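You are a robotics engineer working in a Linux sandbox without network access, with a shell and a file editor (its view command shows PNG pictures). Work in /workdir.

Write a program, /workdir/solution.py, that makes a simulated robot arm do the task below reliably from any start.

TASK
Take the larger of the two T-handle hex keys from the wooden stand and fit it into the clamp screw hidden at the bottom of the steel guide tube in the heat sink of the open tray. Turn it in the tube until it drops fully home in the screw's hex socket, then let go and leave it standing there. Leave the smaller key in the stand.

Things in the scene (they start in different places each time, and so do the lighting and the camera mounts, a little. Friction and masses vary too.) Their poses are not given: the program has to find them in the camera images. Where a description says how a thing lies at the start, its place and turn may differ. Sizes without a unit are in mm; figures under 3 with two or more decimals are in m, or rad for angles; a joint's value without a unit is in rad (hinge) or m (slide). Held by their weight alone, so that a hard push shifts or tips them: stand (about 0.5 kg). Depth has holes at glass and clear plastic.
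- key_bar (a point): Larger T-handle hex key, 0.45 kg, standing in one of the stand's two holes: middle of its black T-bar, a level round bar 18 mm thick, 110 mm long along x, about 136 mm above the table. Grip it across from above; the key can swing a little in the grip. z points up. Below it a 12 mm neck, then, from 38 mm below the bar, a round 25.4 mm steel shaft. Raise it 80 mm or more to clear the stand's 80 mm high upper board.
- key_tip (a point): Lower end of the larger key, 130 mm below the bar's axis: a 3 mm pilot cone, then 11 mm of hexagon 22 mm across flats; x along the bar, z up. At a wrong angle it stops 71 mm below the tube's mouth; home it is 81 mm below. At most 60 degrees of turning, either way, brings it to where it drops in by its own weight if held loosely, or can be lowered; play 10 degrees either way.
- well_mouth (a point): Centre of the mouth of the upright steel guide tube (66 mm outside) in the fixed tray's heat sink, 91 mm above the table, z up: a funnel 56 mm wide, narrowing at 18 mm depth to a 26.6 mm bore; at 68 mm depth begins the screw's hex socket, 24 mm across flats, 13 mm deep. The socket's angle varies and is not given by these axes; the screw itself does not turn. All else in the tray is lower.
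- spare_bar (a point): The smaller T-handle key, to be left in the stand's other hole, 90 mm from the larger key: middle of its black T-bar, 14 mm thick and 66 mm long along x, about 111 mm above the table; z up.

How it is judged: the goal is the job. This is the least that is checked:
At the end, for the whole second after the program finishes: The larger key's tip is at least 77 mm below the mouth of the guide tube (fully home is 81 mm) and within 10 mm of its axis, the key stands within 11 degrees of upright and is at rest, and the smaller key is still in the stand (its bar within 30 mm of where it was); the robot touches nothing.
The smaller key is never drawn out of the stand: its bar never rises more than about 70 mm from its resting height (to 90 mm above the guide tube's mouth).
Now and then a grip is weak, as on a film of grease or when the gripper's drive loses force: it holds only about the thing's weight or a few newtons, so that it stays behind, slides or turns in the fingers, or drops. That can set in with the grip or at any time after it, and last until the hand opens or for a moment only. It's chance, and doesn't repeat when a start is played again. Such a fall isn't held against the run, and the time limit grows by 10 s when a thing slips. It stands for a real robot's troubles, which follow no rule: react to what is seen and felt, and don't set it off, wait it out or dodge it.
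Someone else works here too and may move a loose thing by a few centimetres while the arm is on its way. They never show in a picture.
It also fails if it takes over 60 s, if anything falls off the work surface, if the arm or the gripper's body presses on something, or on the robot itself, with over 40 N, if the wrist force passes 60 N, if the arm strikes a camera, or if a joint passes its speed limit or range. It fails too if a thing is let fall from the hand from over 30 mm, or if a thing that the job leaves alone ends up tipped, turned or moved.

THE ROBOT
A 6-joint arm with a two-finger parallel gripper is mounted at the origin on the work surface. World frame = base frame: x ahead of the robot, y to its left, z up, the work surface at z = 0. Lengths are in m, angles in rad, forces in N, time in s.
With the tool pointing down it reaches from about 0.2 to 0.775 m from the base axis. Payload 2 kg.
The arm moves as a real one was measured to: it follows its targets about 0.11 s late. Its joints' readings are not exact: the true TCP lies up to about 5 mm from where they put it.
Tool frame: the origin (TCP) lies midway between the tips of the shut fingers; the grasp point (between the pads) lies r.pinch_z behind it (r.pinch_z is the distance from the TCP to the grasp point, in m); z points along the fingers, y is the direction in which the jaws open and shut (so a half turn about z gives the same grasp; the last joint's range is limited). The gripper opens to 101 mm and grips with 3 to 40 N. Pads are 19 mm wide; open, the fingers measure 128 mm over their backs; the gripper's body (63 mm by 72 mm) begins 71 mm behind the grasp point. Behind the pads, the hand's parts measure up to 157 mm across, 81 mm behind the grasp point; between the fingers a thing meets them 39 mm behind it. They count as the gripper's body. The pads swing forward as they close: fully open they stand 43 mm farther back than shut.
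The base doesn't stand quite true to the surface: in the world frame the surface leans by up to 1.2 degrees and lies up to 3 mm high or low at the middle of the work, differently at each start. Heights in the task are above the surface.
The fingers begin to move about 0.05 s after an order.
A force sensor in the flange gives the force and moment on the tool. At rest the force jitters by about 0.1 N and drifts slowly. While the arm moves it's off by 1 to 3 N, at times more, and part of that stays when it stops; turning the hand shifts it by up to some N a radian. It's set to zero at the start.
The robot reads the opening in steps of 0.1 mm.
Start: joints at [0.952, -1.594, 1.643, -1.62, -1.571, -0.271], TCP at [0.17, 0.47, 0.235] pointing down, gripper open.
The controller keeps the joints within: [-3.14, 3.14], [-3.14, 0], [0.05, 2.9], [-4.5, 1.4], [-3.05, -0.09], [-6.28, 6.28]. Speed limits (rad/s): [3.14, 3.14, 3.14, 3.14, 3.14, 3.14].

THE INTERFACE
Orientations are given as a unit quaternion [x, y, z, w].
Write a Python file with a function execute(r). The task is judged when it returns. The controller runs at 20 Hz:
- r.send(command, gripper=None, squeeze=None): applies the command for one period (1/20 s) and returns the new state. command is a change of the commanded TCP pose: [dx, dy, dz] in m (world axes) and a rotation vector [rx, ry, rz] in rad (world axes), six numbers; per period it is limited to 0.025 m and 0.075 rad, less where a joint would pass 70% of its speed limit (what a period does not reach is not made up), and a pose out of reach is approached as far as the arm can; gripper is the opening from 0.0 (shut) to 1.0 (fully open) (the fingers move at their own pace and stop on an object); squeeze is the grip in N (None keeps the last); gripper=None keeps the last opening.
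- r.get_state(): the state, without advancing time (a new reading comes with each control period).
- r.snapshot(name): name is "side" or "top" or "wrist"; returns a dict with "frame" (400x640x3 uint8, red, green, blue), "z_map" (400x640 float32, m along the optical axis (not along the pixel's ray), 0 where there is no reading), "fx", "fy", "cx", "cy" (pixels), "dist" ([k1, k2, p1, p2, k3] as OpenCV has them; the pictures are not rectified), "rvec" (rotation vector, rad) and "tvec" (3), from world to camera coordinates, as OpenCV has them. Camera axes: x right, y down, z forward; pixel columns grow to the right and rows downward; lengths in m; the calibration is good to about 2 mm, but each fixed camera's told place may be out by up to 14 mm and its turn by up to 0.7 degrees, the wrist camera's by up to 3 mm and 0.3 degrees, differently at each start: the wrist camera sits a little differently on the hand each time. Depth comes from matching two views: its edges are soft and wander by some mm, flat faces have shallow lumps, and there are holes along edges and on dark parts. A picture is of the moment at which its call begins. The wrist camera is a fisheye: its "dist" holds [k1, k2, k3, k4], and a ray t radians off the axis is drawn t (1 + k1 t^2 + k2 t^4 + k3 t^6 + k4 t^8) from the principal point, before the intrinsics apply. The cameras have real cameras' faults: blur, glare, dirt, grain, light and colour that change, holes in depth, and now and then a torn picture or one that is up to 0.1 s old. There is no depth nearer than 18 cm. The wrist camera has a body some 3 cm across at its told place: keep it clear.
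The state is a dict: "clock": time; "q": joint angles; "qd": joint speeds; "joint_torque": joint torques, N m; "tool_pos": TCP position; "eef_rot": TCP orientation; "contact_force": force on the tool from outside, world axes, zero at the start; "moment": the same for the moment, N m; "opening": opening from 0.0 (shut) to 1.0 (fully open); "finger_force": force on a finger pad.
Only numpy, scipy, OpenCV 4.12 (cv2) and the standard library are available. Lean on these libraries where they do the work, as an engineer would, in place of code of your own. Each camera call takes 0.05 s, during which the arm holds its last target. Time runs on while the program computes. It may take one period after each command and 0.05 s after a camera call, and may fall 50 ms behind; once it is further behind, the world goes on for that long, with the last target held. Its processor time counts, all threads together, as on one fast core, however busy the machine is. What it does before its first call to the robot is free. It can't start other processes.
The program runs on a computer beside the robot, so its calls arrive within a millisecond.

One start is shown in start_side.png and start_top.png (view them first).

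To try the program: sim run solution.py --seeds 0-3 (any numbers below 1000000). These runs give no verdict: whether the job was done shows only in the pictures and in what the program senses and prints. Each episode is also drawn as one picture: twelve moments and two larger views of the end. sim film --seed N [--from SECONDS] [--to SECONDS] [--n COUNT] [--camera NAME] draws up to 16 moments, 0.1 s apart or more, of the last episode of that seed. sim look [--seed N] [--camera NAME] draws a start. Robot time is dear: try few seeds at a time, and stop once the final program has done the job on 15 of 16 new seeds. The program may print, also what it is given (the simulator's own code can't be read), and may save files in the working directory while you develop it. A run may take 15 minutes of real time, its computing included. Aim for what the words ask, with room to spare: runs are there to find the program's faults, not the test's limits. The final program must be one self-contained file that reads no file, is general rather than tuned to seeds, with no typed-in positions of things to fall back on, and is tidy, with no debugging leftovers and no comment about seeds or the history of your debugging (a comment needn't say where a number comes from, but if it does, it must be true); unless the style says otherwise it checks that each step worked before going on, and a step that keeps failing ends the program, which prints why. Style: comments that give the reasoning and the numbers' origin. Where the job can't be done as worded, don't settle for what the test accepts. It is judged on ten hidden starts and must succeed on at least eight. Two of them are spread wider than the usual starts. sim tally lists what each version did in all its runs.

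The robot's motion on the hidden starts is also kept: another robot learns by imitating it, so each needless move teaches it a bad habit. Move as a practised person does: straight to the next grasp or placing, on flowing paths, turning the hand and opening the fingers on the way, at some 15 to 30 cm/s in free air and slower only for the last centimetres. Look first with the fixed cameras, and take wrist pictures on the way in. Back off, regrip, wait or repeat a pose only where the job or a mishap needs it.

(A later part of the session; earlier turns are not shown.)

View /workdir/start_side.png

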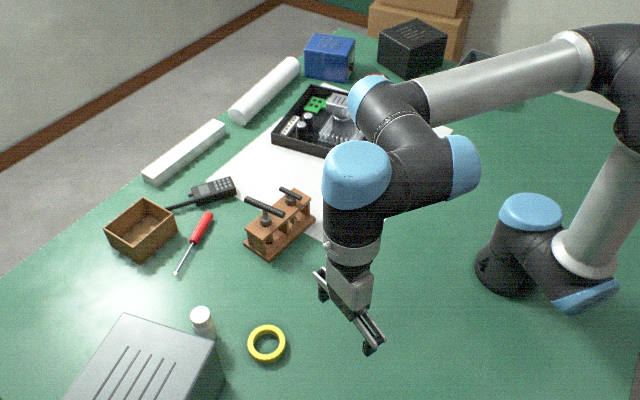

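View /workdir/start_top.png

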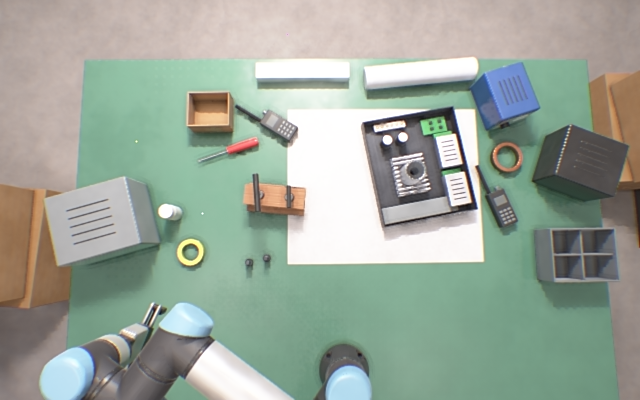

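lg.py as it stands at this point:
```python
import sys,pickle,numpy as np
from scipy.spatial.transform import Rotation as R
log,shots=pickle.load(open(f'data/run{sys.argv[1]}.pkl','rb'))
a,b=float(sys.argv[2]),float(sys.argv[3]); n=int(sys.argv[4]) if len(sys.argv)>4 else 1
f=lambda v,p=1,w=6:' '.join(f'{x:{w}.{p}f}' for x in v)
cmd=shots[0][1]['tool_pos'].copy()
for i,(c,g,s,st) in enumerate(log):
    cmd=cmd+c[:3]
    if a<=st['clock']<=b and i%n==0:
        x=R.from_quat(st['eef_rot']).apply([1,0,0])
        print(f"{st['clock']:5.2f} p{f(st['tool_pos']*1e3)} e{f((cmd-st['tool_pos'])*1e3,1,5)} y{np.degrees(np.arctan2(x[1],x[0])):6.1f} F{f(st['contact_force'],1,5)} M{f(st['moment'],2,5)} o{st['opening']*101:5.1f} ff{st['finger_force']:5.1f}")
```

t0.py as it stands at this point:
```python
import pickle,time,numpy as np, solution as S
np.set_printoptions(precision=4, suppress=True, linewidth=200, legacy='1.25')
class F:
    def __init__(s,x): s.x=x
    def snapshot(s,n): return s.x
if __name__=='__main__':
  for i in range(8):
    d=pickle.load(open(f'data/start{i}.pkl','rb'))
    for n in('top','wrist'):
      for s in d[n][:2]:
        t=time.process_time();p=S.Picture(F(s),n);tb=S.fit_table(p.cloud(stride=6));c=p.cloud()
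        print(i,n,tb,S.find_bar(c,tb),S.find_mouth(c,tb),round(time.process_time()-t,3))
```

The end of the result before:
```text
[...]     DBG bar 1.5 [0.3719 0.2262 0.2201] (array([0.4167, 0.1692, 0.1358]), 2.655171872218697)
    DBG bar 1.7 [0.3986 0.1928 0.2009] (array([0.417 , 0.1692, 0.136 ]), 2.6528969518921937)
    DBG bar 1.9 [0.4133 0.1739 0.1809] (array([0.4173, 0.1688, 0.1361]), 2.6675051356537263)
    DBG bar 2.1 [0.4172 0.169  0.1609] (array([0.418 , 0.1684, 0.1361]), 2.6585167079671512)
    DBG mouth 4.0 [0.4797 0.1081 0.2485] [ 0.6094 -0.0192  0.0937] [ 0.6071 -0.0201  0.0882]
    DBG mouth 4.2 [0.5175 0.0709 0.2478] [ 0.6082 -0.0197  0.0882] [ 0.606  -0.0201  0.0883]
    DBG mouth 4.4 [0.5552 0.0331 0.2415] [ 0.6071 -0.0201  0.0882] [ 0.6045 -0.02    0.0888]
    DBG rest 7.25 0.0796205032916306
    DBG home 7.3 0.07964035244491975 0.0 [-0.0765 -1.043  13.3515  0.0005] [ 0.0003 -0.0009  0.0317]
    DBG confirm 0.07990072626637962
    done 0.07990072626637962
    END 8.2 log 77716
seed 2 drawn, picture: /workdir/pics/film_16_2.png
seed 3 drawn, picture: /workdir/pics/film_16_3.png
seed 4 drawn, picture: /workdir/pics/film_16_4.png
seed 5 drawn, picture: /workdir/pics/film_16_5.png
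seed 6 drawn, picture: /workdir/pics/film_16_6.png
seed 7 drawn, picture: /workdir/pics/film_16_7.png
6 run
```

```bash
cd /workdir; python3 lg.py 93728 5.7 8.8; sim run dev.py --seeds 8-15 > o1.txt; grep -v -e "DBG bar" -e "DBG mouth" -e drawn -e printed o1.txt
```

```text
 5.70 p 576.9 -213.9  209.8 e  0.3  -2.7  -7.1 y  19.4 F  0.5  -1.2  -4.6 M-0.17 -0.09 -0.01 o 15.8 ff 38.3
 5.75 p 576.9 -215.4  206.0 e  0.3  -1.2  -5.7 y  19.4 F  1.1  -2.0  -5.4 M-0.13 -0.05 -0.02 o 15.8 ff 38.3
 5.80 p 576.9 -216.1  202.6 e  0.3  -0.5  -4.9 y  19.4 F  0.8  -2.3  -6.4 M-0.06 -0.05 -0.02 o 15.8 ff 38.3
 5.85 p 577.0 -216.3  199.8 e  0.3  -0.3  -4.6 y  19.4 F  0.2  -2.0  -6.2 M-0.02 -0.03 -0.02 o 15.8 ff 38.3
 5.90 p 577.0 -216.4  197.2 e  0.2  -0.2  -4.5 y  19.4 F -0.4  -1.2  -6.2 M 0.00 -0.04 -0.01 o 15.8 ff 38.3
 5.95 p 577.0 -216.4  194.7 e  0.2  -0.2  -4.5 y  19.4 F  1.1  -1.9  -6.0 M 0.01 -0.05 -0.01 o 15.8 ff 38.3
 6.00 p 577.0 -216.5  192.2 e  0.2  -0.1  -4.5 y  19.4 F -0.3  -1.3  -6.0 M 0.02 -0.04 -0.01 o 15.8 ff 38.3
 6.05 p 577.0 -216.5  189.7 e  0.2  -0.1  -4.5 y  19.4 F  0.2  -1.5  -4.9 M 0.02 -0.05 -0.01 o 15.8 ff 38.3
 6.10 p 577.0 -216.5  187.3 e  0.2  -0.1  -4.5 y  19.4 F  1.0  -1.8  -5.6 M 0.02 -0.04 -0.02 o 15.8 ff 38.3
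 6.15 p 577.0 -216.4  184.7 e  0.2  -0.2  -4.5 y  19.4 F  0.3  -1.7  -5.1 M 0.01 -0.05 -0.01 o 15.8 ff 38.3
 6.20 p 577.1 -216.4  182.3 e  0.2  -0.2  -4.6 y  19.4 F  0.8  -0.5  -1.5 M 0.77 -0.13 -0.01 o 15.8 ff 38.8
 6.25 p 577.1 -216.2  179.9 e  0.2  -0.2  -2.2 y  19.4 F  0.5  -0.5  -5.1 M 0.53 -0.11 -0.01 o 15.8 ff 38.3
 6.30 p 577.0 -216.1  178.0 e  0.3  -0.3  -3.0 y  19.4 F  1.1  -1.1  -4.9 M 0.50 -0.11 -0.02 o 15.8 ff 38.3
 6.35 p 577.1 -216.1  176.4 e  0.2  -0.2  -4.4 y  19.4 F  0.4   0.5  -5.5 M 0.58 -0.08 -0.00 o 15.8 ff 38.4
 6.40 p 577.1 -216.0  174.1 e  0.1  -0.2  -5.6 y  19.4 F  0.8   0.3  -5.4 M 0.60 -0.06 -0.00 o 15.8 ff 38.4
 6.45 p 577.2 -215.9  171.3 e  0.1  -0.2  -6.6 y  19.4 F  0.9   1.1   5.2 M 1.13 -0.13 -0.01 o 15.8 ff 39.7
 6.50 p 577.2 -215.8  168.1 e  0.1  -0.1  -3.3 y  19.4 F  0.5  -0.0  -5.6 M 0.64 -0.14 -0.01 o 15.8 ff 38.3
 6.55 p 577.0 -215.6  165.4 e  0.3  -0.2  -4.6 y  19.4 F  0.2  -0.1  -5.5 M 0.59 -0.13 -0.01 o 15.8 ff 38.3
 6.60 p 577.2 -215.6  163.2 e  0.2  -0.2  -6.4 y  19.4 F  1.2   0.2  -3.1 M 0.66 -0.13 -0.02 o 15.8 ff 38.4
 6.65 p 577.2 -215.5  160.0 e  0.1  -0.2  -5.4 y  19.4 F  0.9   0.6  -5.1 M 0.59 -0.16 -0.00 o 15.8 ff 38.4
 6.70 p 577.1 -215.3  156.8 e  0.2  -0.2  -6.2 y  19.4 F  0.7   0.2  -5.4 M 0.57 -0.18 -0.01 o 15.8 ff 38.4
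 6.75 p 577.2 -215.2  153.6 e  0.1  -0.2  -7.0 y  19.4 F  1.6   0.3  -4.5 M 0.62 -0.19 -0.02 o 15.8 ff 38.4
 6.80 p 577.2 -215.1  150.0 e  0.1  -0.2  -7.4 y  19.4 F  0.7  -0.5  -6.0 M 0.60 -0.20 -0.02 o 15.8 ff 38.4
 6.85 p 577.3 -215.0  146.1 e  0.1  -0.2  -7.3 y  19.4 F  0.3  -0.3  -6.1 M 0.62 -0.24 -0.02 o 15.8 ff 38.4
 6.90 p 577.3 -214.9  142.2 e  0.2  -0.2  -6.2 y  19.4 F  1.3   0.0  -6.1 M 0.61 -0.30 -0.01 o 15.8 ff 38.4
 6.95 p 577.2 -214.8  138.7 e  0.2  -0.3  -4.8 y  19.4 F  1.0  -0.3  -6.3 M 0.59 -0.35 -0.02 o 15.8 ff 38.3
 7.00 p 577.3 -214.7  135.9 e  0.3  -0.3  -3.5 y  19.4 F  1.6  -0.8  -5.0 M 0.58 -0.39 -0.01 o 15.8 ff 38.3
 7.05 p 577.3 -214.6  133.7 e  0.3  -0.3  -2.5 y  19.4 F  1.8  -0.8  -5.4 M 0.57 -0.40 -0.02 o 15.8 ff 38.3
 7.10 p 577.4 -214.5  132.2 e  0.2  -0.2  -1.8 y  19.4 F  1.6  -0.9  -5.5 M 0.54 -0.41 -0.02 o 15.8 ff 38.4
 7.15 p 577.4 -214.4  131.0 e  0.3  -0.3  -1.1 y  19.4 F  2.2  -0.6  -6.4 M 0.52 -0.41 -0.02 o 15.8 ff 38.4
 7.20 p 577.5 -214.4  130.1 e  0.3  -0.3  -0.9 y  19.4 F  1.9  -0.7  -5.3 M 0.49 -0.41 -0.02 o 15.8 ff 38.4
 7.25 p 577.5 -214.3  129.4 e  0.2  -0.2  -0.8 y  19.4 F  2.2  -1.0  -5.4 M 0.44 -0.38 -0.01 o 15.8 ff 38.4
 7.30 p 577.6 -214.2  128.7 e  0.2  -0.2  -0.7 y  19.4 F  1.2  -1.0  -5.8 M 0.42 -0.34 -0.02 o 15.8 ff 38.4
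 7.35 p 577.6 -214.2  128.1 e  0.2  -0.2  -0.7 y  19.4 F  0.8  -1.0  -5.7 M 0.40 -0.33 -0.02 o 15.8 ff 38.4
 7.40 p 577.7 -214.1  127.5 e  0.2  -0.2  -0.7 y  19.4 F  0.9  -1.0  -5.8 M 0.37 -0.32  0.00 o 15.8 ff 38.3
 7.45 p 577.7 -214.1  126.9 e  0.2  -0.2  -0.7 y  19.4 F  0.5  -0.9  -5.6 M 0.33 -0.30 -0.01 o 15.8 ff 38.3
 7.50 p 577.7 -214.0  126.3 e  0.2  -0.2  -0.7 y  19.4 F  1.4  -1.4  -5.8 M 0.32 -0.30 -0.01 o 15.8 ff 38.3
 7.55 p 577.8 -214.0  125.7 e  0.2  -0.2  -0.7 y  19.4 F  1.4  -1.3  -6.2 M 0.30 -0.30 -0.02 o 15.8 ff 38.3
 7.60 p 577.8 -214.0  125.1 e  0.2  -0.2  -0.7 y  19.4 F  1.3  -1.7  -5.2 M 0.29 -0.29 -0.02 o 15.8 ff 38.3
 7.65 p 577.8 -213.9  124.5 e  0.2  -0.2  -0.7 y  19.4 F  1.5  -1.5  -5.2 M 0.27 -0.30 -0.02 o 15.8 ff 38.3
 7.70 p 577.9 -213.9  123.9 e  0.2  -0.2  -0.7 y  19.4 F  1.4  -1.3  -5.1 M 0.27 -0.29 -0.01 o 15.8 ff 38.3
 7.75 p 577.9 -213.9  123.3 e  0.2  -0.2  -0.7 y  19.4 F  1.2  -1.0  -5.5 M 0.26 -0.29 -0.01 o 15.8 ff 38.3
 7.80 p 578.0 -213.9  122.8 e  0.1  -0.2  -0.8 y  19.4 F  1.1  -1.6   0.8 M 0.35 -0.26 -0.01 o 15.8 ff 39.1
 7.85 p 578.3 -214.0  122.7 e -0.1  -0.0  -0.7 y  19.4 F  0.8  -0.8   4.7 M 0.50 -0.12 -0.02 o 15.8 ff 39.6
 7.90 p 578.4 -214.0  122.7 e -0.3   0.1  -0.5 y  19.4 F  0.4  -0.5   5.9 M 0.55 -0.05 -0.02 o 15.8 ff 39.7
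 7.95 p 578.5 -214.0  122.7 e -0.3   0.1  -0.3 y  19.8 F  0.6  -0.4   5.1 M 0.47 -0.05 -0.02 o 15.8 ff 39.6
 8.00 p 578.4 -213.9  122.7 e -0.3   0.1  -0.1 y  20.6 F -0.2  -0.4   2.9 M 0.46 -0.02 -0.02 o 15.8 ff 39.4
 8.05 p 578.4 -213.8  122.8 e -0.2   0.0  -0.1 y  21.7 F  0.9  -0.9   2.0 M 0.48 -0.08 -0.02 o 15.8 ff 39.2
 8.10 p 578.3 -213.7  122.8 e -0.2  -0.0  -0.0 y  23.0 F  0.8  -0.7   0.5 M 0.44 -0.12 -0.03 o 15.8 ff 39.1
 8.15 p 578.3 -213.6  122.8 e -0.1  -0.0  -0.1 y  24.4 F  1.0  -0.7  -0.4 M 0.38 -0.14 -0.05 o 15.8 ff 39.0
 8.20 p 578.3 -213.6  122.8 e -0.1  -0.0  -0.2 y  25.8 F  0.2  -1.4  -0.4 M 0.38 -0.17 -0.11 o 15.8 ff 39.1
 8.25 p 578.3 -213.5  122.8 e -0.1  -0.1  -0.2 y  27.3 F  0.6   0.1   0.3 M 0.44 -0.15 -0.18 o 15.8 ff 39.2
 8.30 p 578.3 -213.4  122.7 e -0.1  -0.0  -0.2 y  28.7 F  0.3  -0.2   2.2 M 0.47 -0.15 -0.28 o 15.8 ff 39.4
 8.35 p 578.3 -213.4  122.7 e -0.1  -0.0  -0.1 y  30.1 F  1.2  -0.4   1.8 M 0.50 -0.12 -0.36 o 15.8 ff 39.7
 8.40 p 578.3 -213.4  122.8 e -0.1   0.0  -0.1 y  31.5 F  0.6  -1.7   1.5 M 0.48 -0.13 -0.45 o 15.8 ff 40.0
 8.45 p 578.4 -213.3  122.8 e -0.1  -0.0  -0.1 y  32.9 F  0.2  -0.3   0.7 M 0.47 -0.12 -0.51 o 15.8 ff 40.2
 8.50 p 578.3 -213.3  122.8 e -0.1   0.0  -0.1 y  34.0 F  0.3  -0.1   0.2 M 0.44 -0.13 -0.54 o 15.8 ff 40.3
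 8.55 p 578.3 -213.2  122.8 e -0.1  -0.0  -0.1 y  34.7 F  0.7  -0.4  -0.2 M 0.38 -0.12 -0.54 o 15.8 ff 40.4
 8.60 p 578.1 -213.2  122.5 e  0.1  -0.1   0.2 y  34.9 F  0.8  -0.7  -1.3 M 0.02  0.02 -0.01 o 20.8 ff  0.0
 8.65 p 578.2 -213.2  122.6 e  0.0   0.0   0.1 y  35.1 F  0.9  -0.8  -0.9 M 0.00  0.00 -0.01 o 27.1 ff  0.0
 8.70 p 578.2 -213.2  122.6 e  0.0   0.0   0.0 y  35.1 F  0.5  -0.8  -1.1 M 0.01  0.01 -0.02 o 33.4 ff  0.0
 8.75 p 578.2 -213.2  122.7 e  0.0  -0.0   2.5 y  35.1 F  0.5  -0.6  -1.5 M 0.01  0.01 -0.01 o 39.8 ff  0.0
 8.80 p 578.1 -213.2  123.6 e  0.1  -0.1   6.5 y  35.1 F  0.1  -0.8  -1.7 M 0.01  0.01 -0.01 o 46.2 ff  0.0
seed 8: ran (9.55 s)
  peaks (forces smoothed over 0.04 s; joint_speed as a share of its limit): {'wrist_N': 9.74, 'joint_speed': 0.23}
    DBG rest 6.25 0.07173634304314139
    DBG home 7.25 0.08114687807400106 0.15 [ 0.0878  1.8878 14.3054  0.0305] [0.0023 0.0031 0.0303]
    DBG confirm 0.08134351277704752
    done 0.08134351277704752
    END 8.15 log 56301
seed 9: ran (10.95 s)
  peaks (forces smoothed over 0.04 s; joint_speed as a share of its limit): {'wrist_N': 7.16, 'joint_speed': 0.29}
    DBG rest 6.75 0.07100988302861787
    DBG home 8.65 0.08049846102032278 0.6000000000000002 [ 0.5159  1.4429 11.1989 -0.0314] [0.0024 0.0026 0.0309]
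    DBG confirm 0.08064355048105898
    done 0.08064355048105898
    END 9.55 log 62047
seed 10: ran (10.4 s)
  peaks (forces smoothed over 0.04 s; joint_speed as a share of its limit): {'wrist_N': 6.62, 'joint_speed': 0.21}
    DBG rest 6.9 0.0695267574793978
    DBG home 8.1 0.07861256329202118 0.27499999999999997 [-0.1339  0.6344 11.5944 -0.004 ] [0.0005 0.0011 0.0329]
    DBG confirm 0.07994596183244121
    done 0.07994596183244121
    END 9.0 log 78734
seed 11: ran (10.25 s)
  peaks (forces smoothed over 0.04 s; joint_speed as a share of its limit): {'wrist_N': 13.42, 'joint_speed': 0.23}
    DBG rest 7.9 0.0812916858301232
    DBG home 7.95 0.08131692092847731 0.0 [-1.8021  4.429  16.9202 -0.0012] [0.0011 0.004  0.0303]
    DBG confirm 0.08126228125338744
    done 0.08126228125338744
    END 8.85 log 52319
seed 12: ran (10.9 s)
  peaks (forces smoothed over 0.04 s; joint_speed as a share of its limit): {'wrist_N': 7.23, 'joint_speed': 0.21}
    DBG rest 7.95 0.0773660435955107
    DBG home 8.6 0.07733402836156043 0.27499999999999997 [ 0.1371  0.9356  6.8763 -0.5289] [0.0008 0.002  0.0345]
    DBG confirm 0.08012131567704386
    done 0.08012131567704386
    END 9.5 log 81135
seed 13: ran (11.2 s)
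  peaks (forces smoothed over 0.04 s; joint_speed as a share of its limit): {'wrist_N': 10.28, 'joint_speed': 0.21}
    DBG rest 6.75 0.06822819280229314
    DBG home 8.9 0.07751060461077244 0.7250000000000003 [-1.5431  2.7592 14.9907  0.0477] [0.0024 0.0057 0.034 ]
    DBG confirm 0.08072916248759612
    done 0.08072916248759612
    END 9.8 log 59378
seed 14: ran (10.5 s)
  peaks (forces smoothed over 0.04 s; joint_speed as a share of its limit): {'wrist_N': 8.64, 'joint_speed': 0.31}
    DBG rest 7.3 0.07196831606520147
    DBG home 8.2 0.07929980046575187 0.19999999999999998 [ 0.107   1.3502 13.9877 -0.009 ] [0.001  0.0013 0.0322]
    DBG confirm 0.07957378689304392
    done 0.07957378689304392
    END 9.1 log 74880
seed 15: ran (9.6 s)
  peaks (forces smoothed over 0.04 s; joint_speed as a share of its limit): {'wrist_N': 8.34, 'joint_speed': 0.25}
    DBG rest 7.25 0.07968701064107998
    DBG home 7.3 0.0797106907002521 0.0 [ 0.7193  0.3785 14.2169 -0.0256] [0.0029 0.0005 0.0318]
    DBG confirm 0.0798545577520938
    done 0.0798545577520938
    END 8.2 log 7386
8 run
```

```bash
cd /workdir; python3 lg.py 93728 3.1 5.7; echo; python3 lg.py 59378 2.6 6; cat > ev.py <<'E'
import pickle,glob,numpy as np, solution as S,cv2
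from t0 import F
from scipy import optimize
def fit(points,m):
    p=points[(S.apart(points,m)<0.045)&(points[:,2]>m[2]-0.016)]
    c=m.copy()
    for _ in range(2):
        r=S.apart(p,c);q=p[(r>0.017)&(r<0.030)]
        c=optimize.least_squares(lambda c:c[2]+np.minimum(S.apart(q,c)-0.028,0)*1.0-q[:,2],c,loss='soft_l1',f_scale=0.002).x
    return c
def hull(points,m,t):
    p=points[(S.apart(points,m)<0.045)&(points[:,2]>m[2]-t)]
    return np.array(cv2.fitEllipse(cv2.convexHull((p[:,:2]*1000).astype(np.float32)))[0])/1000
for f in sorted(glob.glob('data/run*.pkl')):
    log,shots=pickle.load(open(f,'rb'))
    w=[(st,S.Picture(F(s),n)) for n,st,s in shots if n=='wrist']
    tb=S.fit_table(w[0][1].cloud(stride=6))
    b=S.find_bar(w[-1][1].cloud(w[-1][0]['tool_pos']-[0,0,.06],0.1),tb,0.14)[0]
    print(f,'hand-bar',((w[-1][0]['tool_pos']-b)[:2]*1e3).round(1))
    for st,p in w:
        if st['opening']<0.3:
            c=p.cloud(b-[0,0,.05],0.08);m=S.find_mouth(c,tb)
            if m is not None: print('   ',round(S.apart(st['tool_pos'],b),3),((m-b)*1e3).round(1),((fit(c,m)-b)*1e3).round(1),((hull(c,m,.007)-b[:2])*1e3).round(1))
E
python3 ev.py
```

```text
 3.10 p 544.2  125.2  117.7 e  0.1   0.0  -2.1 y  19.4 F -0.2  -2.4  -1.3 M-0.03 -0.00 -0.03 o 50.5 ff  0.0
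 3.15 p 544.2  125.2  116.5 e  0.1  -0.0  -1.0 y  19.4 F  0.5  -2.1  -0.8 M-0.02 -0.00 -0.01 o 44.1 ff  0.0
 3.20 p 544.3  125.2  115.8 e  0.1   0.0  -0.4 y  19.4 F  0.8  -2.1  -0.8 M-0.01 -0.02 -0.02 o 37.8 ff  0.0
 3.25 p 544.3  125.2  115.6 e  0.1   0.0  -0.2 y  19.4 F  0.8  -2.4  -0.7 M-0.02 -0.00 -0.03 o 31.4 ff  0.0
 3.30 p 544.3  125.2  115.5 e  0.0   0.0  -0.1 y  19.4 F  0.6  -2.5  -0.7 M-0.02 -0.01 -0.02 o 25.1 ff  0.0
 3.35 p 544.3  125.2  115.4 e  0.0  -0.0  -0.0 y  19.4 F  0.0   0.6  -0.4 M 0.60  0.09 -0.01 o 18.8 ff  0.1
 3.40 p 544.6  125.2  115.7 e -0.3  -0.0  -0.3 y  19.4 F -0.0  -2.1   1.9 M 0.01  0.10 -0.01 o 16.1 ff 35.9
 3.45 p 544.6  125.2  115.7 e -0.2   0.0  -0.3 y  19.4 F -0.1  -2.4   2.9 M-0.03  0.07 -0.01 o 16.1 ff 36.0
 3.50 p 544.5  125.2  115.8 e -0.1   0.0   2.1 y  19.4 F  0.1  -2.5   0.1 M-0.05  0.02 -0.02 o 16.1 ff 35.6
 3.55 p 544.1  125.2  116.3 e  0.3   0.0   6.6 y  19.4 F -0.6  -1.4  -4.9 M-0.01  0.05 -0.02 o 16.1 ff 35.0
 3.60 p 543.8  125.2  118.9 e  0.5   0.0  11.5 y  19.4 F -0.1  -1.5  -6.3 M 0.00  0.02 -0.02 o 16.0 ff 35.1
 3.65 p 543.7  125.2  123.7 e  0.7   0.0  16.7 y  19.4 F  0.4  -2.7  -7.3 M-0.00 -0.01 -0.02 o 15.8 ff 38.2
 3.70 p 543.7  125.2  131.0 e  0.6  -0.0  19.4 y  19.4 F  0.7  -1.6  -7.6 M 0.00  0.01 -0.01 o 15.8 ff 38.3
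 3.75 p 543.9  125.2  140.1 e  0.4   0.0  20.3 y  19.4 F  0.2  -1.1  -6.5 M-0.01 -0.03 -0.01 o 15.8 ff 38.3
 3.80 p 544.1  125.2  149.8 e  0.2  -0.0  20.6 y  19.4 F  1.2  -0.3  -6.9 M 0.02 -0.07 -0.01 o 15.8 ff 38.3
 3.85 p 544.2  125.2  159.7 e  0.1  -0.0  20.6 y  19.4 F -0.5  -2.1  -6.7 M-0.01 -0.01 -0.02 o 15.8 ff 38.3
 3.90 p 544.2  125.2  169.7 e  0.1  -0.0  20.7 y  19.4 F  0.9  -1.9  -6.2 M-0.00 -0.02 -0.01 o 15.8 ff 38.3
 3.95 p 544.3  125.2  179.7 e  0.1   0.0  20.7 y  19.4 F  0.7  -0.7  -5.9 M 0.03 -0.05 -0.00 o 15.8 ff 38.3
 4.00 p 544.3  125.2  189.7 e  0.1  -0.0  20.5 y  19.4 F  1.6  -2.9  -5.6 M 0.01 -0.04 -0.01 o 15.8 ff 38.3
 4.05 p 544.3  125.0  199.7 e  0.3  -2.3  19.9 y  19.4 F -0.2  -1.7  -5.5 M 0.13 -0.01 -0.01 o 15.8 ff 38.3
 4.10 p 544.4  124.1  209.3 e  0.7  -6.2  18.7 y  19.4 F  0.8  -0.7  -5.2 M 0.30 -0.01 -0.01 o 15.8 ff 38.3
 4.15 p 544.7  121.5  218.5 e  1.1 -10.6  17.1 y  19.4 F  0.9  -0.5  -6.8 M 0.35  0.02 -0.03 o 15.8 ff 38.3
 4.20 p 545.2  116.7  226.9 e  1.5 -15.0  14.9 y  19.4 F  2.0   0.5  -5.6 M 0.36  0.03 -0.01 o 15.8 ff 38.3
 4.25 p 546.0  109.7  234.3 e  1.9 -18.9  11.9 y  19.4 F  1.0  -0.6  -5.3 M 0.34  0.00 -0.01 o 15.8 ff 38.3
 4.30 p 547.0  100.8  240.3 e  2.2 -22.0   8.1 y  19.4 F  1.3  -0.5  -4.4 M 0.27  0.00 -0.01 o 15.8 ff 38.3
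 4.35 p 548.1   90.2  244.5 e  2.3 -24.2   3.7 y  19.4 F  0.3  -1.8  -5.2 M 0.19  0.00 -0.01 o 15.8 ff 38.3
 4.40 p 549.4   78.4  246.6 e  2.4 -25.8  -0.2 y  19.4 F  1.0  -1.1  -3.9 M 0.13 -0.02 -0.01 o 15.8 ff 38.4
 4.45 p 550.7   65.8  246.9 e  2.5 -26.6  -1.1 y  19.4 F -0.7  -1.1  -4.2 M 0.07 -0.06 -0.01 o 15.8 ff 38.3
 4.50 p 551.9   52.7  246.1 e  2.7 -27.0  -0.6 y  19.4 F -0.1  -1.0  -6.2 M 0.03 -0.02 -0.01 o 15.8 ff 38.3
 4.55 p 553.2   39.5  245.5 e  2.8 -27.1  -0.1 y  19.4 F  0.7   0.2  -5.6 M 0.02 -0.02 -0.01 o 15.8 ff 38.3
 4.60 p 554.6   26.1  245.2 e  2.8 -27.2   0.2 y  19.4 F  0.6  -0.3  -5.3 M 0.02 -0.05 -0.01 o 15.8 ff 38.3
 4.65 p 556.0   12.7  245.0 e  2.8 -27.2   0.4 y  19.4 F  0.2  -1.0  -5.8 M 0.02 -0.01 -0.01 o 15.8 ff 38.3
 4.70 p 557.4   -0.7  245.0 e  2.8 -27.2   0.4 y  19.4 F  0.8  -0.9  -4.5 M 0.01 -0.03 -0.01 o 15.8 ff 38.3
 4.75 p 558.8  -14.2  245.0 e  2.8 -27.2   0.4 y  19.4 F  1.3  -1.5  -6.6 M 0.01 -0.05 -0.02 o 15.8 ff 38.3
 4.80 p 560.2  -27.8  244.9 e  3.4 -33.7   0.5 y  19.4 F  0.1   1.4  -8.4 M 0.40  0.03 -0.01 o 15.8 ff 38.3
 4.90 p 562.9  -54.9  244.8 e  2.6 -26.8   0.6 y  19.4 F -0.3  -1.1  -7.2 M-0.37 -0.01 -0.00 o 15.8 ff 38.3
 4.95 p 564.1  -66.5  244.9 e  2.7 -28.7   0.5 y  19.4 F -1.8   1.9  -6.7 M 0.86  0.06 -0.01 o 15.8 ff 38.3
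 5.00 p 565.5  -80.7  245.0 e  3.2 -34.6   0.2 y  19.4 F  0.9  -1.4  -6.5 M 0.05 -0.10 -0.01 o 15.8 ff 38.3
 5.10 p 568.1 -108.5  244.6 e  2.4 -26.6  -3.2 y  19.4 F  0.3  -3.6  -5.5 M-0.44 -0.08 -0.02 o 15.8 ff 38.3
 5.15 p 569.3 -120.1  243.3 e  2.5 -28.1  -5.0 y  19.4 F  0.3   1.0  -5.1 M 0.84  0.09 -0.02 o 15.8 ff 38.3
 5.20 p 570.7 -134.1  240.8 e  2.8 -32.7  -7.6 y  19.4 F -0.2  -1.6  -5.5 M-0.02 -0.09 -0.01 o 15.8 ff 38.3
 5.30 p 572.8 -160.3  234.1 e  1.9 -22.1  -6.1 y  19.4 F  1.2  -2.9  -6.7 M-0.50 -0.05 -0.01 o 15.8 ff 38.3
 5.35 p 573.7 -170.1  231.3 e  1.6 -20.7  -6.5 y  19.4 F  1.3  -0.2  -5.1 M 0.46  0.04 -0.03 o 15.8 ff 38.3
 5.40 p 574.6 -180.6  227.8 e  1.3 -17.5  -6.1 y  19.4 F  1.2  -2.8  -5.2 M-0.46 -0.18 -0.01 o 15.8 ff 38.3
 5.45 p 575.1 -189.5  224.5 e  1.2 -14.4  -5.4 y  19.4 F  1.3  -3.0  -5.2 M-0.18  0.06 -0.01 o 15.8 ff 38.3
 5.50 p 575.6 -196.9  221.4 e  1.1 -11.8  -4.6 y  19.4 F  0.5  -2.9  -7.0 M-0.19 -0.10 -0.02 o 15.8 ff 38.3
 5.55 p 576.0 -203.0  218.7 e  0.9  -9.3  -3.9 y  19.4 F  1.6  -2.7  -6.7 M-0.19 -0.07 -0.02 o 15.8 ff 38.3
 5.60 p 576.3 -207.8  216.3 e  0.7  -6.9  -5.6 y  19.4 F  0.8  -2.5  -5.9 M-0.17 -0.01 -0.02 o 15.8 ff 38.3
 5.65 p 576.7 -211.4  213.5 e  0.5  -4.7  -7.3 y  19.4 F  1.4  -1.8  -4.7 M-0.16 -0.09 -0.01 o 15.8 ff 38.3
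 5.70 p 576.9 -213.9  209.8 e  0.3  -2.7  -7.1 y  19.4 F  0.5  -1.2  -4.6 M-0.17 -0.09 -0.01 o 15.8 ff 38.3

 2.60 p 504.8  375.7  118.1 e -0.2  -0.1  -0.4 y  12.9 F  2.5   3.2   3.4 M-0.01  0.07 -0.07 o 16.1 ff 36.0
 2.65 p 504.7  375.7  118.1 e -0.2  -0.1  -0.3 y  12.9 F  2.8   3.0   4.2 M-0.00  0.05 -0.07 o 16.1 ff 36.1
 2.70 p 504.6  375.7  118.1 e -0.1  -0.1   2.1 y  12.9 F  3.0   3.3   2.2 M 0.01  0.04 -0.08 o 16.1 ff 35.9
 2.75 p 504.3  375.6  118.7 e  0.2   0.1   6.5 y  12.9 F  3.2   3.4  -4.3 M 0.03  0.01 -0.08 o 16.1 ff 35.3
 2.80 p 504.1  375.4  121.1 e  0.4   0.2  11.6 y  12.9 F  3.2   3.4  -4.4 M-0.01  0.07 -0.05 o 16.1 ff 35.2
 2.85 p 504.0  375.4  126.0 e  0.5   0.2  16.7 y  12.9 F  3.6   3.5  -5.6 M 0.02  0.00 -0.08 o 16.1 ff 35.2
 2.90 p 504.1  375.4  133.4 e  0.5   0.2  19.3 y  12.9 F  2.0   3.5  -4.7 M 0.00 -0.00 -0.06 o 16.1 ff 35.2
 2.95 p 504.2  375.5  142.5 e  0.3   0.2  20.3 y  12.9 F  3.4   3.8  -3.4 M 0.01  0.04 -0.07 o 16.1 ff 35.3
 3.00 p 504.4  375.6  152.2 e  0.2   0.1  20.5 y  12.9 F  1.4   3.4  -3.7 M 0.02 -0.02 -0.07 o 16.1 ff 35.3
 3.05 p 504.4  375.6  162.2 e  0.1   0.0  20.6 y  12.9 F  2.1   3.7  -4.0 M 0.02  0.03 -0.08 o 16.1 ff 35.3
 3.10 p 504.5  375.6  172.2 e  0.1   0.0  20.6 y  12.9 F  1.7   3.8  -2.9 M 0.02  0.02 -0.09 o 16.1 ff 35.3
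 3.15 p 504.5  375.7  182.2 e  0.0  -0.0  20.6 y  12.9 F  0.8   4.2  -2.5 M 0.01 -0.00 -0.07 o 16.1 ff 35.3
 3.20 p 504.5  375.7  192.2 e  0.0  -0.0  20.4 y  12.9 F  2.9   3.2  -3.2 M 0.00  0.01 -0.08 o 16.1 ff 34.2
 3.25 p 504.5  375.6  202.1 e  0.0  -2.4  19.8 y  12.9 F  4.2   3.4  -2.2 M 0.18 -0.09 -0.06 o 15.9 ff 38.1
 3.30 p 504.5  374.6  211.8 e -0.0  -6.3  18.6 y  12.9 F  2.1   3.3  -3.6 M 0.24  0.07 -0.07 o 15.9 ff 38.1
 3.35 p 504.5  371.9  220.9 e  0.0 -10.6  17.1 y  13.0 F  2.7   5.6  -3.4 M 0.31  0.02 -0.09 o 15.9 ff 38.1
 3.40 p 504.5  367.1  229.3 e  0.0 -15.0  14.8 y  13.0 F  3.0   5.0  -4.4 M 0.32  0.00 -0.08 o 15.9 ff 38.1
 3.45 p 504.6  360.1  236.7 e -0.0 -19.0  11.9 y  13.0 F  2.7   4.9  -2.7 M 0.28  0.04 -0.09 o 15.9 ff 38.1
 3.50 p 504.6  351.0  242.6 e -0.0 -22.1   8.1 y  13.0 F  1.6   5.7  -2.8 M 0.24  0.00 -0.08 o 15.9 ff 38.1
 3.55 p 504.7  340.4  246.9 e -0.1 -24.3   3.7 y  13.0 F  3.2   5.1  -2.1 M 0.18  0.03 -0.09 o 15.9 ff 38.1
 3.60 p 504.8  328.5  249.1 e -0.2 -25.9  -0.2 y  13.0 F  3.9   4.7  -2.5 M 0.14 -0.02 -0.07 o 15.9 ff 38.1
 3.65 p 504.8  315.8  249.3 e -0.2 -26.6  -1.2 y  13.0 F  3.7   3.6  -3.2 M 0.08  0.03 -0.08 o 15.9 ff 38.1
 3.70 p 504.7  302.6  248.6 e -0.1 -26.9  -0.8 y  13.0 F  0.8   3.8  -6.2 M 0.05  0.01 -0.09 o 15.9 ff 38.1
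 3.75 p 504.7  289.2  248.0 e -0.1 -27.0  -0.2 y  12.9 F  0.8   5.6  -2.8 M 0.02  0.03 -0.08 o 15.9 ff 38.1
 3.80 p 504.7  275.8  247.7 e -0.1 -27.1   0.1 y  12.9 F  3.0   2.9  -3.4 M 0.02  0.00 -0.06 o 15.9 ff 38.1
 3.85 p 504.7  262.3  247.6 e -0.1 -27.1   0.2 y  12.9 F  2.0   3.9  -5.1 M 0.02  0.00 -0.09 o 15.9 ff 38.1
 3.90 p 504.7  248.8  247.5 e -0.1 -27.1   0.2 y  12.9 F  3.2   3.9  -3.3 M 0.01  0.03 -0.13 o 15.9 ff 38.1
 3.95 p 504.7  235.3  247.5 e -0.1 -27.1   0.3 y  12.9 F  1.8   4.1  -2.2 M 0.01  0.03 -0.10 o 15.9 ff 38.1
 4.00 p 504.7  221.8  247.5 e -0.1 -27.1   0.3 y  12.9 F  3.6   2.1  -3.1 M 0.00  0.03 -0.09 o 15.9 ff 38.1
 4.05 p 504.7  208.3  247.5 e -0.1 -27.1   0.3 y  12.9 F  2.1   2.3  -4.2 M 0.01  0.02 -0.09 o 15.9 ff 38.1
 4.10 p 504.8  194.8  247.5 e -0.1 -27.1   0.3 y  12.9 F  2.5   3.3  -4.3 M 0.01  0.02 -0.06 o 15.9 ff 38.1
 4.15 p 504.8  181.4  247.5 e -0.1 -27.2   0.3 y  12.9 F  3.9   4.3  -5.0 M 0.03 -0.00 -0.09 o 15.9 ff 38.1
 4.20 p 504.8  167.8  247.5 e -0.1 -27.1   0.3 y  12.9 F  2.3   4.4  -4.9 M 0.02  0.04 -0.08 o 15.9 ff 38.1
 4.25 p 504.8  154.3  247.5 e -0.1 -27.1   0.3 y  12.9 F  2.8   4.0  -4.0 M 0.02  0.03 -0.07 o 15.9 ff 38.1
 4.30 p 504.8  140.9  247.5 e -0.1 -27.2   0.3 y  12.9 F  3.2   2.7  -3.7 M 0.01  0.01 -0.07 o 15.9 ff 38.1
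 4.35 p 504.8  127.4  247.5 e -0.1 -27.2   0.3 y  12.9 F  2.6   3.7  -4.4 M 0.01  0.00 -0.07 o 15.9 ff 38.1
 4.40 p 504.8  113.7  247.5 e -0.1 -33.7   0.3 y  12.9 F  3.3   4.4  -3.4 M 0.39  0.05 -0.08 o 15.9 ff 38.1
 4.50 p 504.8   86.6  247.4 e -0.0 -26.9   0.3 y  12.9 F  2.9   4.1  -3.7 M 0.00  0.12 -0.10 o 15.9 ff 38.1
 4.55 p 504.8   74.8  247.5 e -0.0 -28.6   0.3 y  12.9 F  3.0   3.9  -2.3 M 0.46 -0.06 -0.10 o 15.8 ff 38.1
 4.60 p 504.9   60.4  247.4 e -0.1 -34.3  -2.6 y  13.0 F  2.2   3.9  -2.1 M 0.24  0.13 -0.09 o 15.9 ff 38.1
 4.70 p 504.9   33.0  245.1 e -0.1 -26.5  -4.8 y  12.9 F  2.1   3.5  -3.5 M-0.02  0.12 -0.08 o 15.9 ff 38.1
 4.75 p 505.0   21.3  243.1 e -0.2 -27.2  -6.2 y  12.9 F  1.9   4.6  -3.2 M 0.40 -0.05 -0.07 o 15.9 ff 38.1
 4.80 p 505.1    7.6  240.0 e -0.2 -30.0  -8.2 y  12.9 F  2.2   4.4  -2.7 M 0.09  0.07 -0.09 o 15.9 ff 38.1
 4.90 p 504.8  -16.5  233.1 e -0.4 -19.5  -6.3 y  12.9 F  2.9   2.5  -4.4 M-0.13  0.11 -0.07 o 15.9 ff 38.1
 4.95 p 504.7  -25.3  230.2 e -0.5 -17.7  -6.5 y  12.9 F  3.0   3.3  -3.7 M 0.11 -0.07 -0.08 o 15.9 ff 38.1
 5.00 p 504.4  -34.3  226.8 e -0.4 -14.4  -5.8 y  12.9 F  2.0   2.4  -3.4 M-0.20  0.04 -0.09 o 15.9 ff 38.1
 5.05 p 504.1  -41.7  223.7 e -0.2 -11.6  -5.0 y  12.9 F  2.8   2.0  -3.5 M-0.18  0.06 -0.09 o 15.9 ff 38.1
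 5.10 p 503.9  -47.7  220.9 e -0.1  -9.0  -4.5 y  12.9 F  3.1   1.5  -3.8 M-0.16 -0.00 -0.07 o 15.9 ff 38.1
 5.15 p 503.7  -52.4  218.4 e -0.1  -6.6  -6.1 y  12.9 F  4.0   3.2  -2.4 M-0.15  0.08 -0.10 o 15.9 ff 38.1
 5.20 p 503.7  -55.9  215.5 e -0.1  -4.4  -7.6 y  12.9 F  3.2   3.3  -2.8 M-0.13 -0.01 -0.07 o 15.9 ff 38.1
 5.25 p 503.6  -58.3  211.7 e  0.0  -2.0  -6.4 y  12.9 F  1.7   3.4  -3.4 M-0.14  0.02 -0.08 o 15.9 ff 38.1
 5.30 p 503.4  -59.5  208.2 e  0.2  -0.8  -5.3 y  12.9 F  3.1   3.4  -3.8 M-0.08  0.05 -0.08 o 15.9 ff 38.1
 5.35 p 503.4  -59.9  205.2 e  0.2  -0.4  -4.9 y  12.9 F  3.1   2.7  -3.2 M-0.01  0.02 -0.08 o 15.9 ff 38.1
 5.40 p 503.4  -60.1  202.6 e  0.2  -0.1  -4.8 y  12.9 F  2.7   2.8  -3.4 M 0.00  0.02 -0.08 o 15.9 ff 38.1
 5.45 p 503.4  -60.2  200.1 e  0.2  -0.1  -4.7 y  12.9 F  2.2   3.7  -3.3 M 0.02  0.03 -0.05 o 15.9 ff 38.1
 5.50 p 503.4  -60.2  197.5 e  0.2  -0.1  -4.7 y  12.9 F  2.8   3.7  -2.7 M 0.02  0.03 -0.08 o 15.9 ff 38.1
 5.55 p 503.4  -60.2  195.1 e  0.2  -0.1  -4.7 y  12.9 F  3.2   2.5  -2.8 M 0.03  0.03 -0.06 o 15.9 ff 38.1
 5.60 p 503.4  -60.2  192.5 e  0.2  -0.1  -4.7 y  12.9 F  3.0   3.3  -2.8 M 0.02  0.02 -0.06 o 15.9 ff 38.1
 5.65 p 503.4  -60.2  190.0 e  0.2  -0.1  -4.7 y  12.9 F  2.5   3.7  -4.0 M 0.03  0.01 -0.08 o 15.9 ff 38.1
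 5.70 p 503.4  -60.2  187.6 e  0.2  -0.1  -4.7 y  12.9 F  3.3   3.5  -3.8 M 0.02  0.01 -0.08 o 15.9 ff 38.1
 5.75 p 503.5  -60.2  185.1 e  0.1  -0.1  -4.8 y  12.9 F  4.1   2.9  -3.1 M 0.12 -0.29 -0.07 o 15.9 ff 38.2
 5.80 p 503.7  -60.2  182.7 e -0.0  -0.1  -4.9 y  12.9 F  4.8   4.0  -0.9 M 0.19 -0.69 -0.08 o 15.9 ff 38.2
 5.85 p 503.7  -60.1  180.2 e  0.1  -0.1  -4.7 y  12.9 F  4.4   5.0  -2.4 M 0.22 -0.51 -0.09 o 15.9 ff 38.2
 5.90 p 503.7  -60.1  177.7 e  0.1  -0.1  -5.4 y  12.9 F  2.6   4.6  -2.0 M 0.24 -0.51 -0.11 o 15.9 ff 38.2
 5.95 p 503.8  -60.0  175.0 e  0.1  -0.1  -6.5 y  12.9 F  3.3   4.2  -1.5 M 0.29 -0.50 -0.09 o 15.9 ff 38.2
 6.00 p 504.0  -60.0  171.9 e  0.0  -0.1  -7.3 y  12.9 F  7.2   5.0   2.5 M 0.56 -1.07 -0.07 o 15.9 ff 38.2
data/run25749.pkl hand-bar [1.  0.2]
    0.184 [ -2.4  -2.7 -49.6] [ -1.5  -1.  -50.1] [-1.9 -0.5]
    0.13 [ -2.   -0.3 -49.6] [ -1.9  -0.2 -49.9] [-2.1  0.2]
    0.077 [ -3.    0.1 -49.3] [ -2.3   0.2 -49.6] [-2.7  0.3]
data/run41604.pkl hand-bar [0.1 1.1]
    0.187 [ -1.1   0.2 -49.2] [ -0.9   1.  -49.1] [-1.2  1.2]
    0.134 [ -1.3   0.3 -49.1] [ -1.    0.8 -49.4] [-0.9  1.4]
    0.08 [ -1.9   0.6 -48.8] [ -1.6   1.  -49. ] [-1.8  1.6]
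data/run46134.pkl hand-bar [-0.5 -0.7]
    0.234 [ -0.9  -3.9 -50.1] [  0.1  -0.7 -50.5] [-0.5 -2. ]
    0.172 [ -0.2  -1.  -50.1] [ -0.3  -0.8 -50.4] [-0.6 -0.7]
    0.109 [ -2.4  -0.7 -50.1] [ -1.2   0.2 -50.3] [-2.4 -0.6]
    0.049 [ -3.7  -0.8 -50. ] [ -1.9   0.3 -50.2] [-2.7  1.5]
data/run52319.pkl hand-bar [-0.   0.4]
    0.182 [ -0.7  -3.5 -48.7] [  0.   -1.8 -48.6] [-0.1 -2.6]
    0.129 [ -1.9  -3.6 -48.9] [ -0.3  -1.2 -48.9] [-1.2 -2.2]
    0.075 [ -1.2  -2.3 -49. ] [ -0.9  -1.2 -49.3] [-0.8 -1.6]
data/run56301.pkl hand-bar [0.6 0.1]
    0.172 [ -0.8  -3.3 -48.5] [ -0.7  -1.5 -48.5] [-0.4 -1.9]
    0.12 [ -1.8  -3.  -48.8] [ -1.   -1.4 -48.9] [-2.  -1.8]
    0.067 [ -3.5  -1.9 -48.8] [ -1.6  -1.1 -49. ] [-2.1 -1.7]
data/run59378.pkl hand-bar [-0.8  0.9]
    0.17 [ -1.7  -6.2 -49.2] [ -1.3  -4.2 -49.4] [-1. -4.]
    0.117 [ -3.4  -4.7 -49.3] [ -1.7  -3.8 -49.4] [-3.  -3.9]
    0.064 [ -3.3  -4.6 -49.3] [ -2.2  -3.7 -49.7] [-2.9 -1. ]
data/run62047.pkl hand-bar [-0.8  1.6]
    0.18 [ -2.8  -2.2 -49.4] [ -1.8   0.1 -49.8] [-2.5 -1. ]
    0.127 [ -3.2  -1.  -49.4] [ -3.   -0.1 -49.5] [-3.3 -0.3]
    0.073 [ -4.6  -1.  -49.2] [ -3.5  -0.  -49.5] [-3.5 -0.3]
data/run65711.pkl hand-bar [ 1.1 -3.1]
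    0.21 [  0.3  -3.3 -50.3] [  1.2  -0.1 -50.1] [ 0.6 -0.2]
    0.148 [ -0.3  -1.1 -50.1] [  1.   -0.  -50.2] [ 0.3 -0.2]
    0.085 [ -1.   -0.1 -49.8] [ -0.3   0.4 -50. ] [-0.7  0.9]
    0.03 [  0.2  -0.6 -49.6] [ -0.2  -0.2 -49.4] [-1.6  6.1]
data/run695.pkl hand-bar [0.8 0.2]
    0.179 [ -2.2  -2.  -50. ] [ -1.5  -0.6 -50.1] [-1.8 -0.7]
    0.126 [ -2.4  -2.  -50. ] [ -1.9  -0.2 -50. ] [-2.1 -0.4]
    0.073 [ -4.   -0.8 -49.5] [ -2.5  -0.  -49.9] [-3.1 -0. ]
data/run72666.pkl hand-bar [0.7 0.4]
    0.175 [ -2.2  -3.9 -49.7] [ -1.   -0.5 -49.9] [-1.2 -1.1]
    0.122 [ -1.8  -2.4 -49.6] [ -1.2  -0.4 -49.7] [-1.7 -0.1]
    0.069 [ -2.5  -1.3 -49.5] [ -2.1  -0.5 -49.7] [-2.5 -0.6]
data/run7386.pkl hand-bar [0.9 0.3]
    0.179 [ -1.9  -1.2 -50.1] [ -0.7   0.6 -50.5] [-1.   0.6]
    0.125 [ -2.1  -0.1 -50.2] [ -1.4   1.  -50.6] [-1.8  0.5]
    0.072 [ -3.1   0.1 -49.7] [ -2.2   0.8 -50.1] [-1.7  1.4]
data/run74880.pkl hand-bar [-0.2  0.2]
    0.175 [ -0.3  -2.2 -50.8] [  0.   -1.1 -51.4] [-0.4 -1.2]
    0.122 [ -1.3  -1.1 -50.5] [ -0.5  -0.  -50.9] [-0.9 -0. ]
    0.069 [ -2.2  -0.4 -50.3] [ -1.1   0.2 -50.6] [-1.   0.3]
data/run77716.pkl hand-bar [0.1 1.2]
    0.182 [  0.7   2.1 -50.3] [  0.2   3.  -50.6] [0.2 2.7]
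    0.129 [ -0.3   2.2 -50.2] [ -0.6   2.7 -50.4] [-0.3  2.5]
    0.075 [ -1.8   2.2 -49.7] [ -0.9   2.1 -50.2] [-0.9  2. ]
data/run78734.pkl hand-bar [-1.7  0.1]
    0.173 [ -1.2  -2.6 -50.4] [ -1.2   0.2 -50.5] [-2.1  0.3]
    0.12 [ -2.2  -0.9 -50. ] [ -1.3   0.  -50.5] [-2.3 -0.4]
    0.067 [ -2.8  -1.  -49.7] [ -1.9   0.7 -49.7] [-5.4  0.2]
data/run81135.pkl hand-bar [-0.5  0.4]
    0.178 [ -1.4  -2.9 -50.1] [ -0.6  -1.  -50.1] [-1.  -1.4]
    0.124 [ -1.8  -1.6 -50. ] [ -0.8  -0.6 -50.5] [-1.5 -0.6]
    0.071 [ -1.1  -1.  -49.9] [ -1.2  -0.  -50.2] [-1.  -0.8]
data/run93728.pkl hand-bar [-1.1 -0.1]
    0.186 [ -2.3  -4.7 -50.2] [ -1.1  -1.2 -50.2] [-0.8 -1.8]
    0.133 [ -1.2  -3.7 -50. ] [ -2.   -0.7 -50.3] [-1.4 -1.3]
    0.08 [ -2.2  -2.4 -49.9] [ -1.9  -1.2 -50.3] [-1.6 -0.5]
```

```bash
cd /workdir; cat > mv.py <<'E'
import re,sys,numpy as np
for blk in open(sys.argv[1]).read().split('\nseed ')[:]:
    L=[l for l in blk.split('\n') if 'DBG bar' in l]
    P=np.array([eval(re.search(r'array\((\[.*?\])',l).group(1)) for l in L if 'array' in l])
    if len(P):
        print(blk[:10],len(L),len(P),(np.ptp(P,axis=0)*1e3).round(1))
        if np.ptp(P,axis=0).max()>0.012: print('\n'.join(L))
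E
python3 mv.py o1.txt; cat > fk.py <<'E'
import pickle,numpy as np
from scipy.spatial.transform import Rotation as R
np.set_printoptions(precision=4,suppress=True)
log,_=pickle.load(open('data/run62047.pkl','rb'))
d=[.1625,0,0,.1333,.0997,.0996];a=[0,-.425,-.3922,0,0,0];al=[np.pi/2,0,0,np.pi/2,-np.pi/2,0]
for l in log[::40]:
    st=l[3];T=np.diag([-1.,-1,1,1])
    for q,di,ai,x in zip(st['q'],d,a,al):
        A=np.eye(4);A[:3,:3]=R.from_euler('ZX',[q,x]).as_matrix();A[:3,3]=[ai*np.cos(q),ai*np.sin(q),di];T=T@A
    print(st['q'],T[:3,:3].T@(st['tool_pos']-T[:3,3]),(R.from_matrix(T[:3,:3]).inv()*R.from_quat(st['eef_rot'])).as_rotvec())
E
python3 fk.py
```

```text
seed 8: ra 8 8 [5.3 4.  0.4]
9: ran (10 8 8 [4.4 7.8 0.5]
10: ran (1 8 7 [1.6 2.8 1.8]
11: ran (1 9 9 [7.1 6.2 1.2]
12: ran (1 9 9 [2.  5.6 3.5]
13: ran (1 8 8 [2.5 4.2 0.3]
14: ran (1 8 8 [2.7 2.6 1.3]
15: ran (9 8 8 [5.9 2.8 0.9]
[ 0.9515 -1.594   1.6436 -1.6204 -1.5708 -0.2709] [-0.0006 -0.0003  0.2334] [-0.      0.     -1.5708]
[ 0.0813 -1.6808  2.0297 -1.9192 -1.5708  0.6339] [-0.0006  0.0003  0.2333] [ 0.      0.     -1.5708]
[-0.3873 -1.4965  1.5485 -1.6215 -1.5712  0.1661] [-0.0007  0.      0.2334] [-0.      0.     -1.5708]
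[-0.4408 -1.383   1.6876 -1.875  -1.5706  0.1118] [-0.0007 -0.      0.2333] [-0.      0.     -1.5708]
[-0.4372 -1.3742  1.7035 -1.9018 -1.5704 -0.4847] [-0.0006 -0.0004  0.2333] [ 0.      0.     -1.5708]
```

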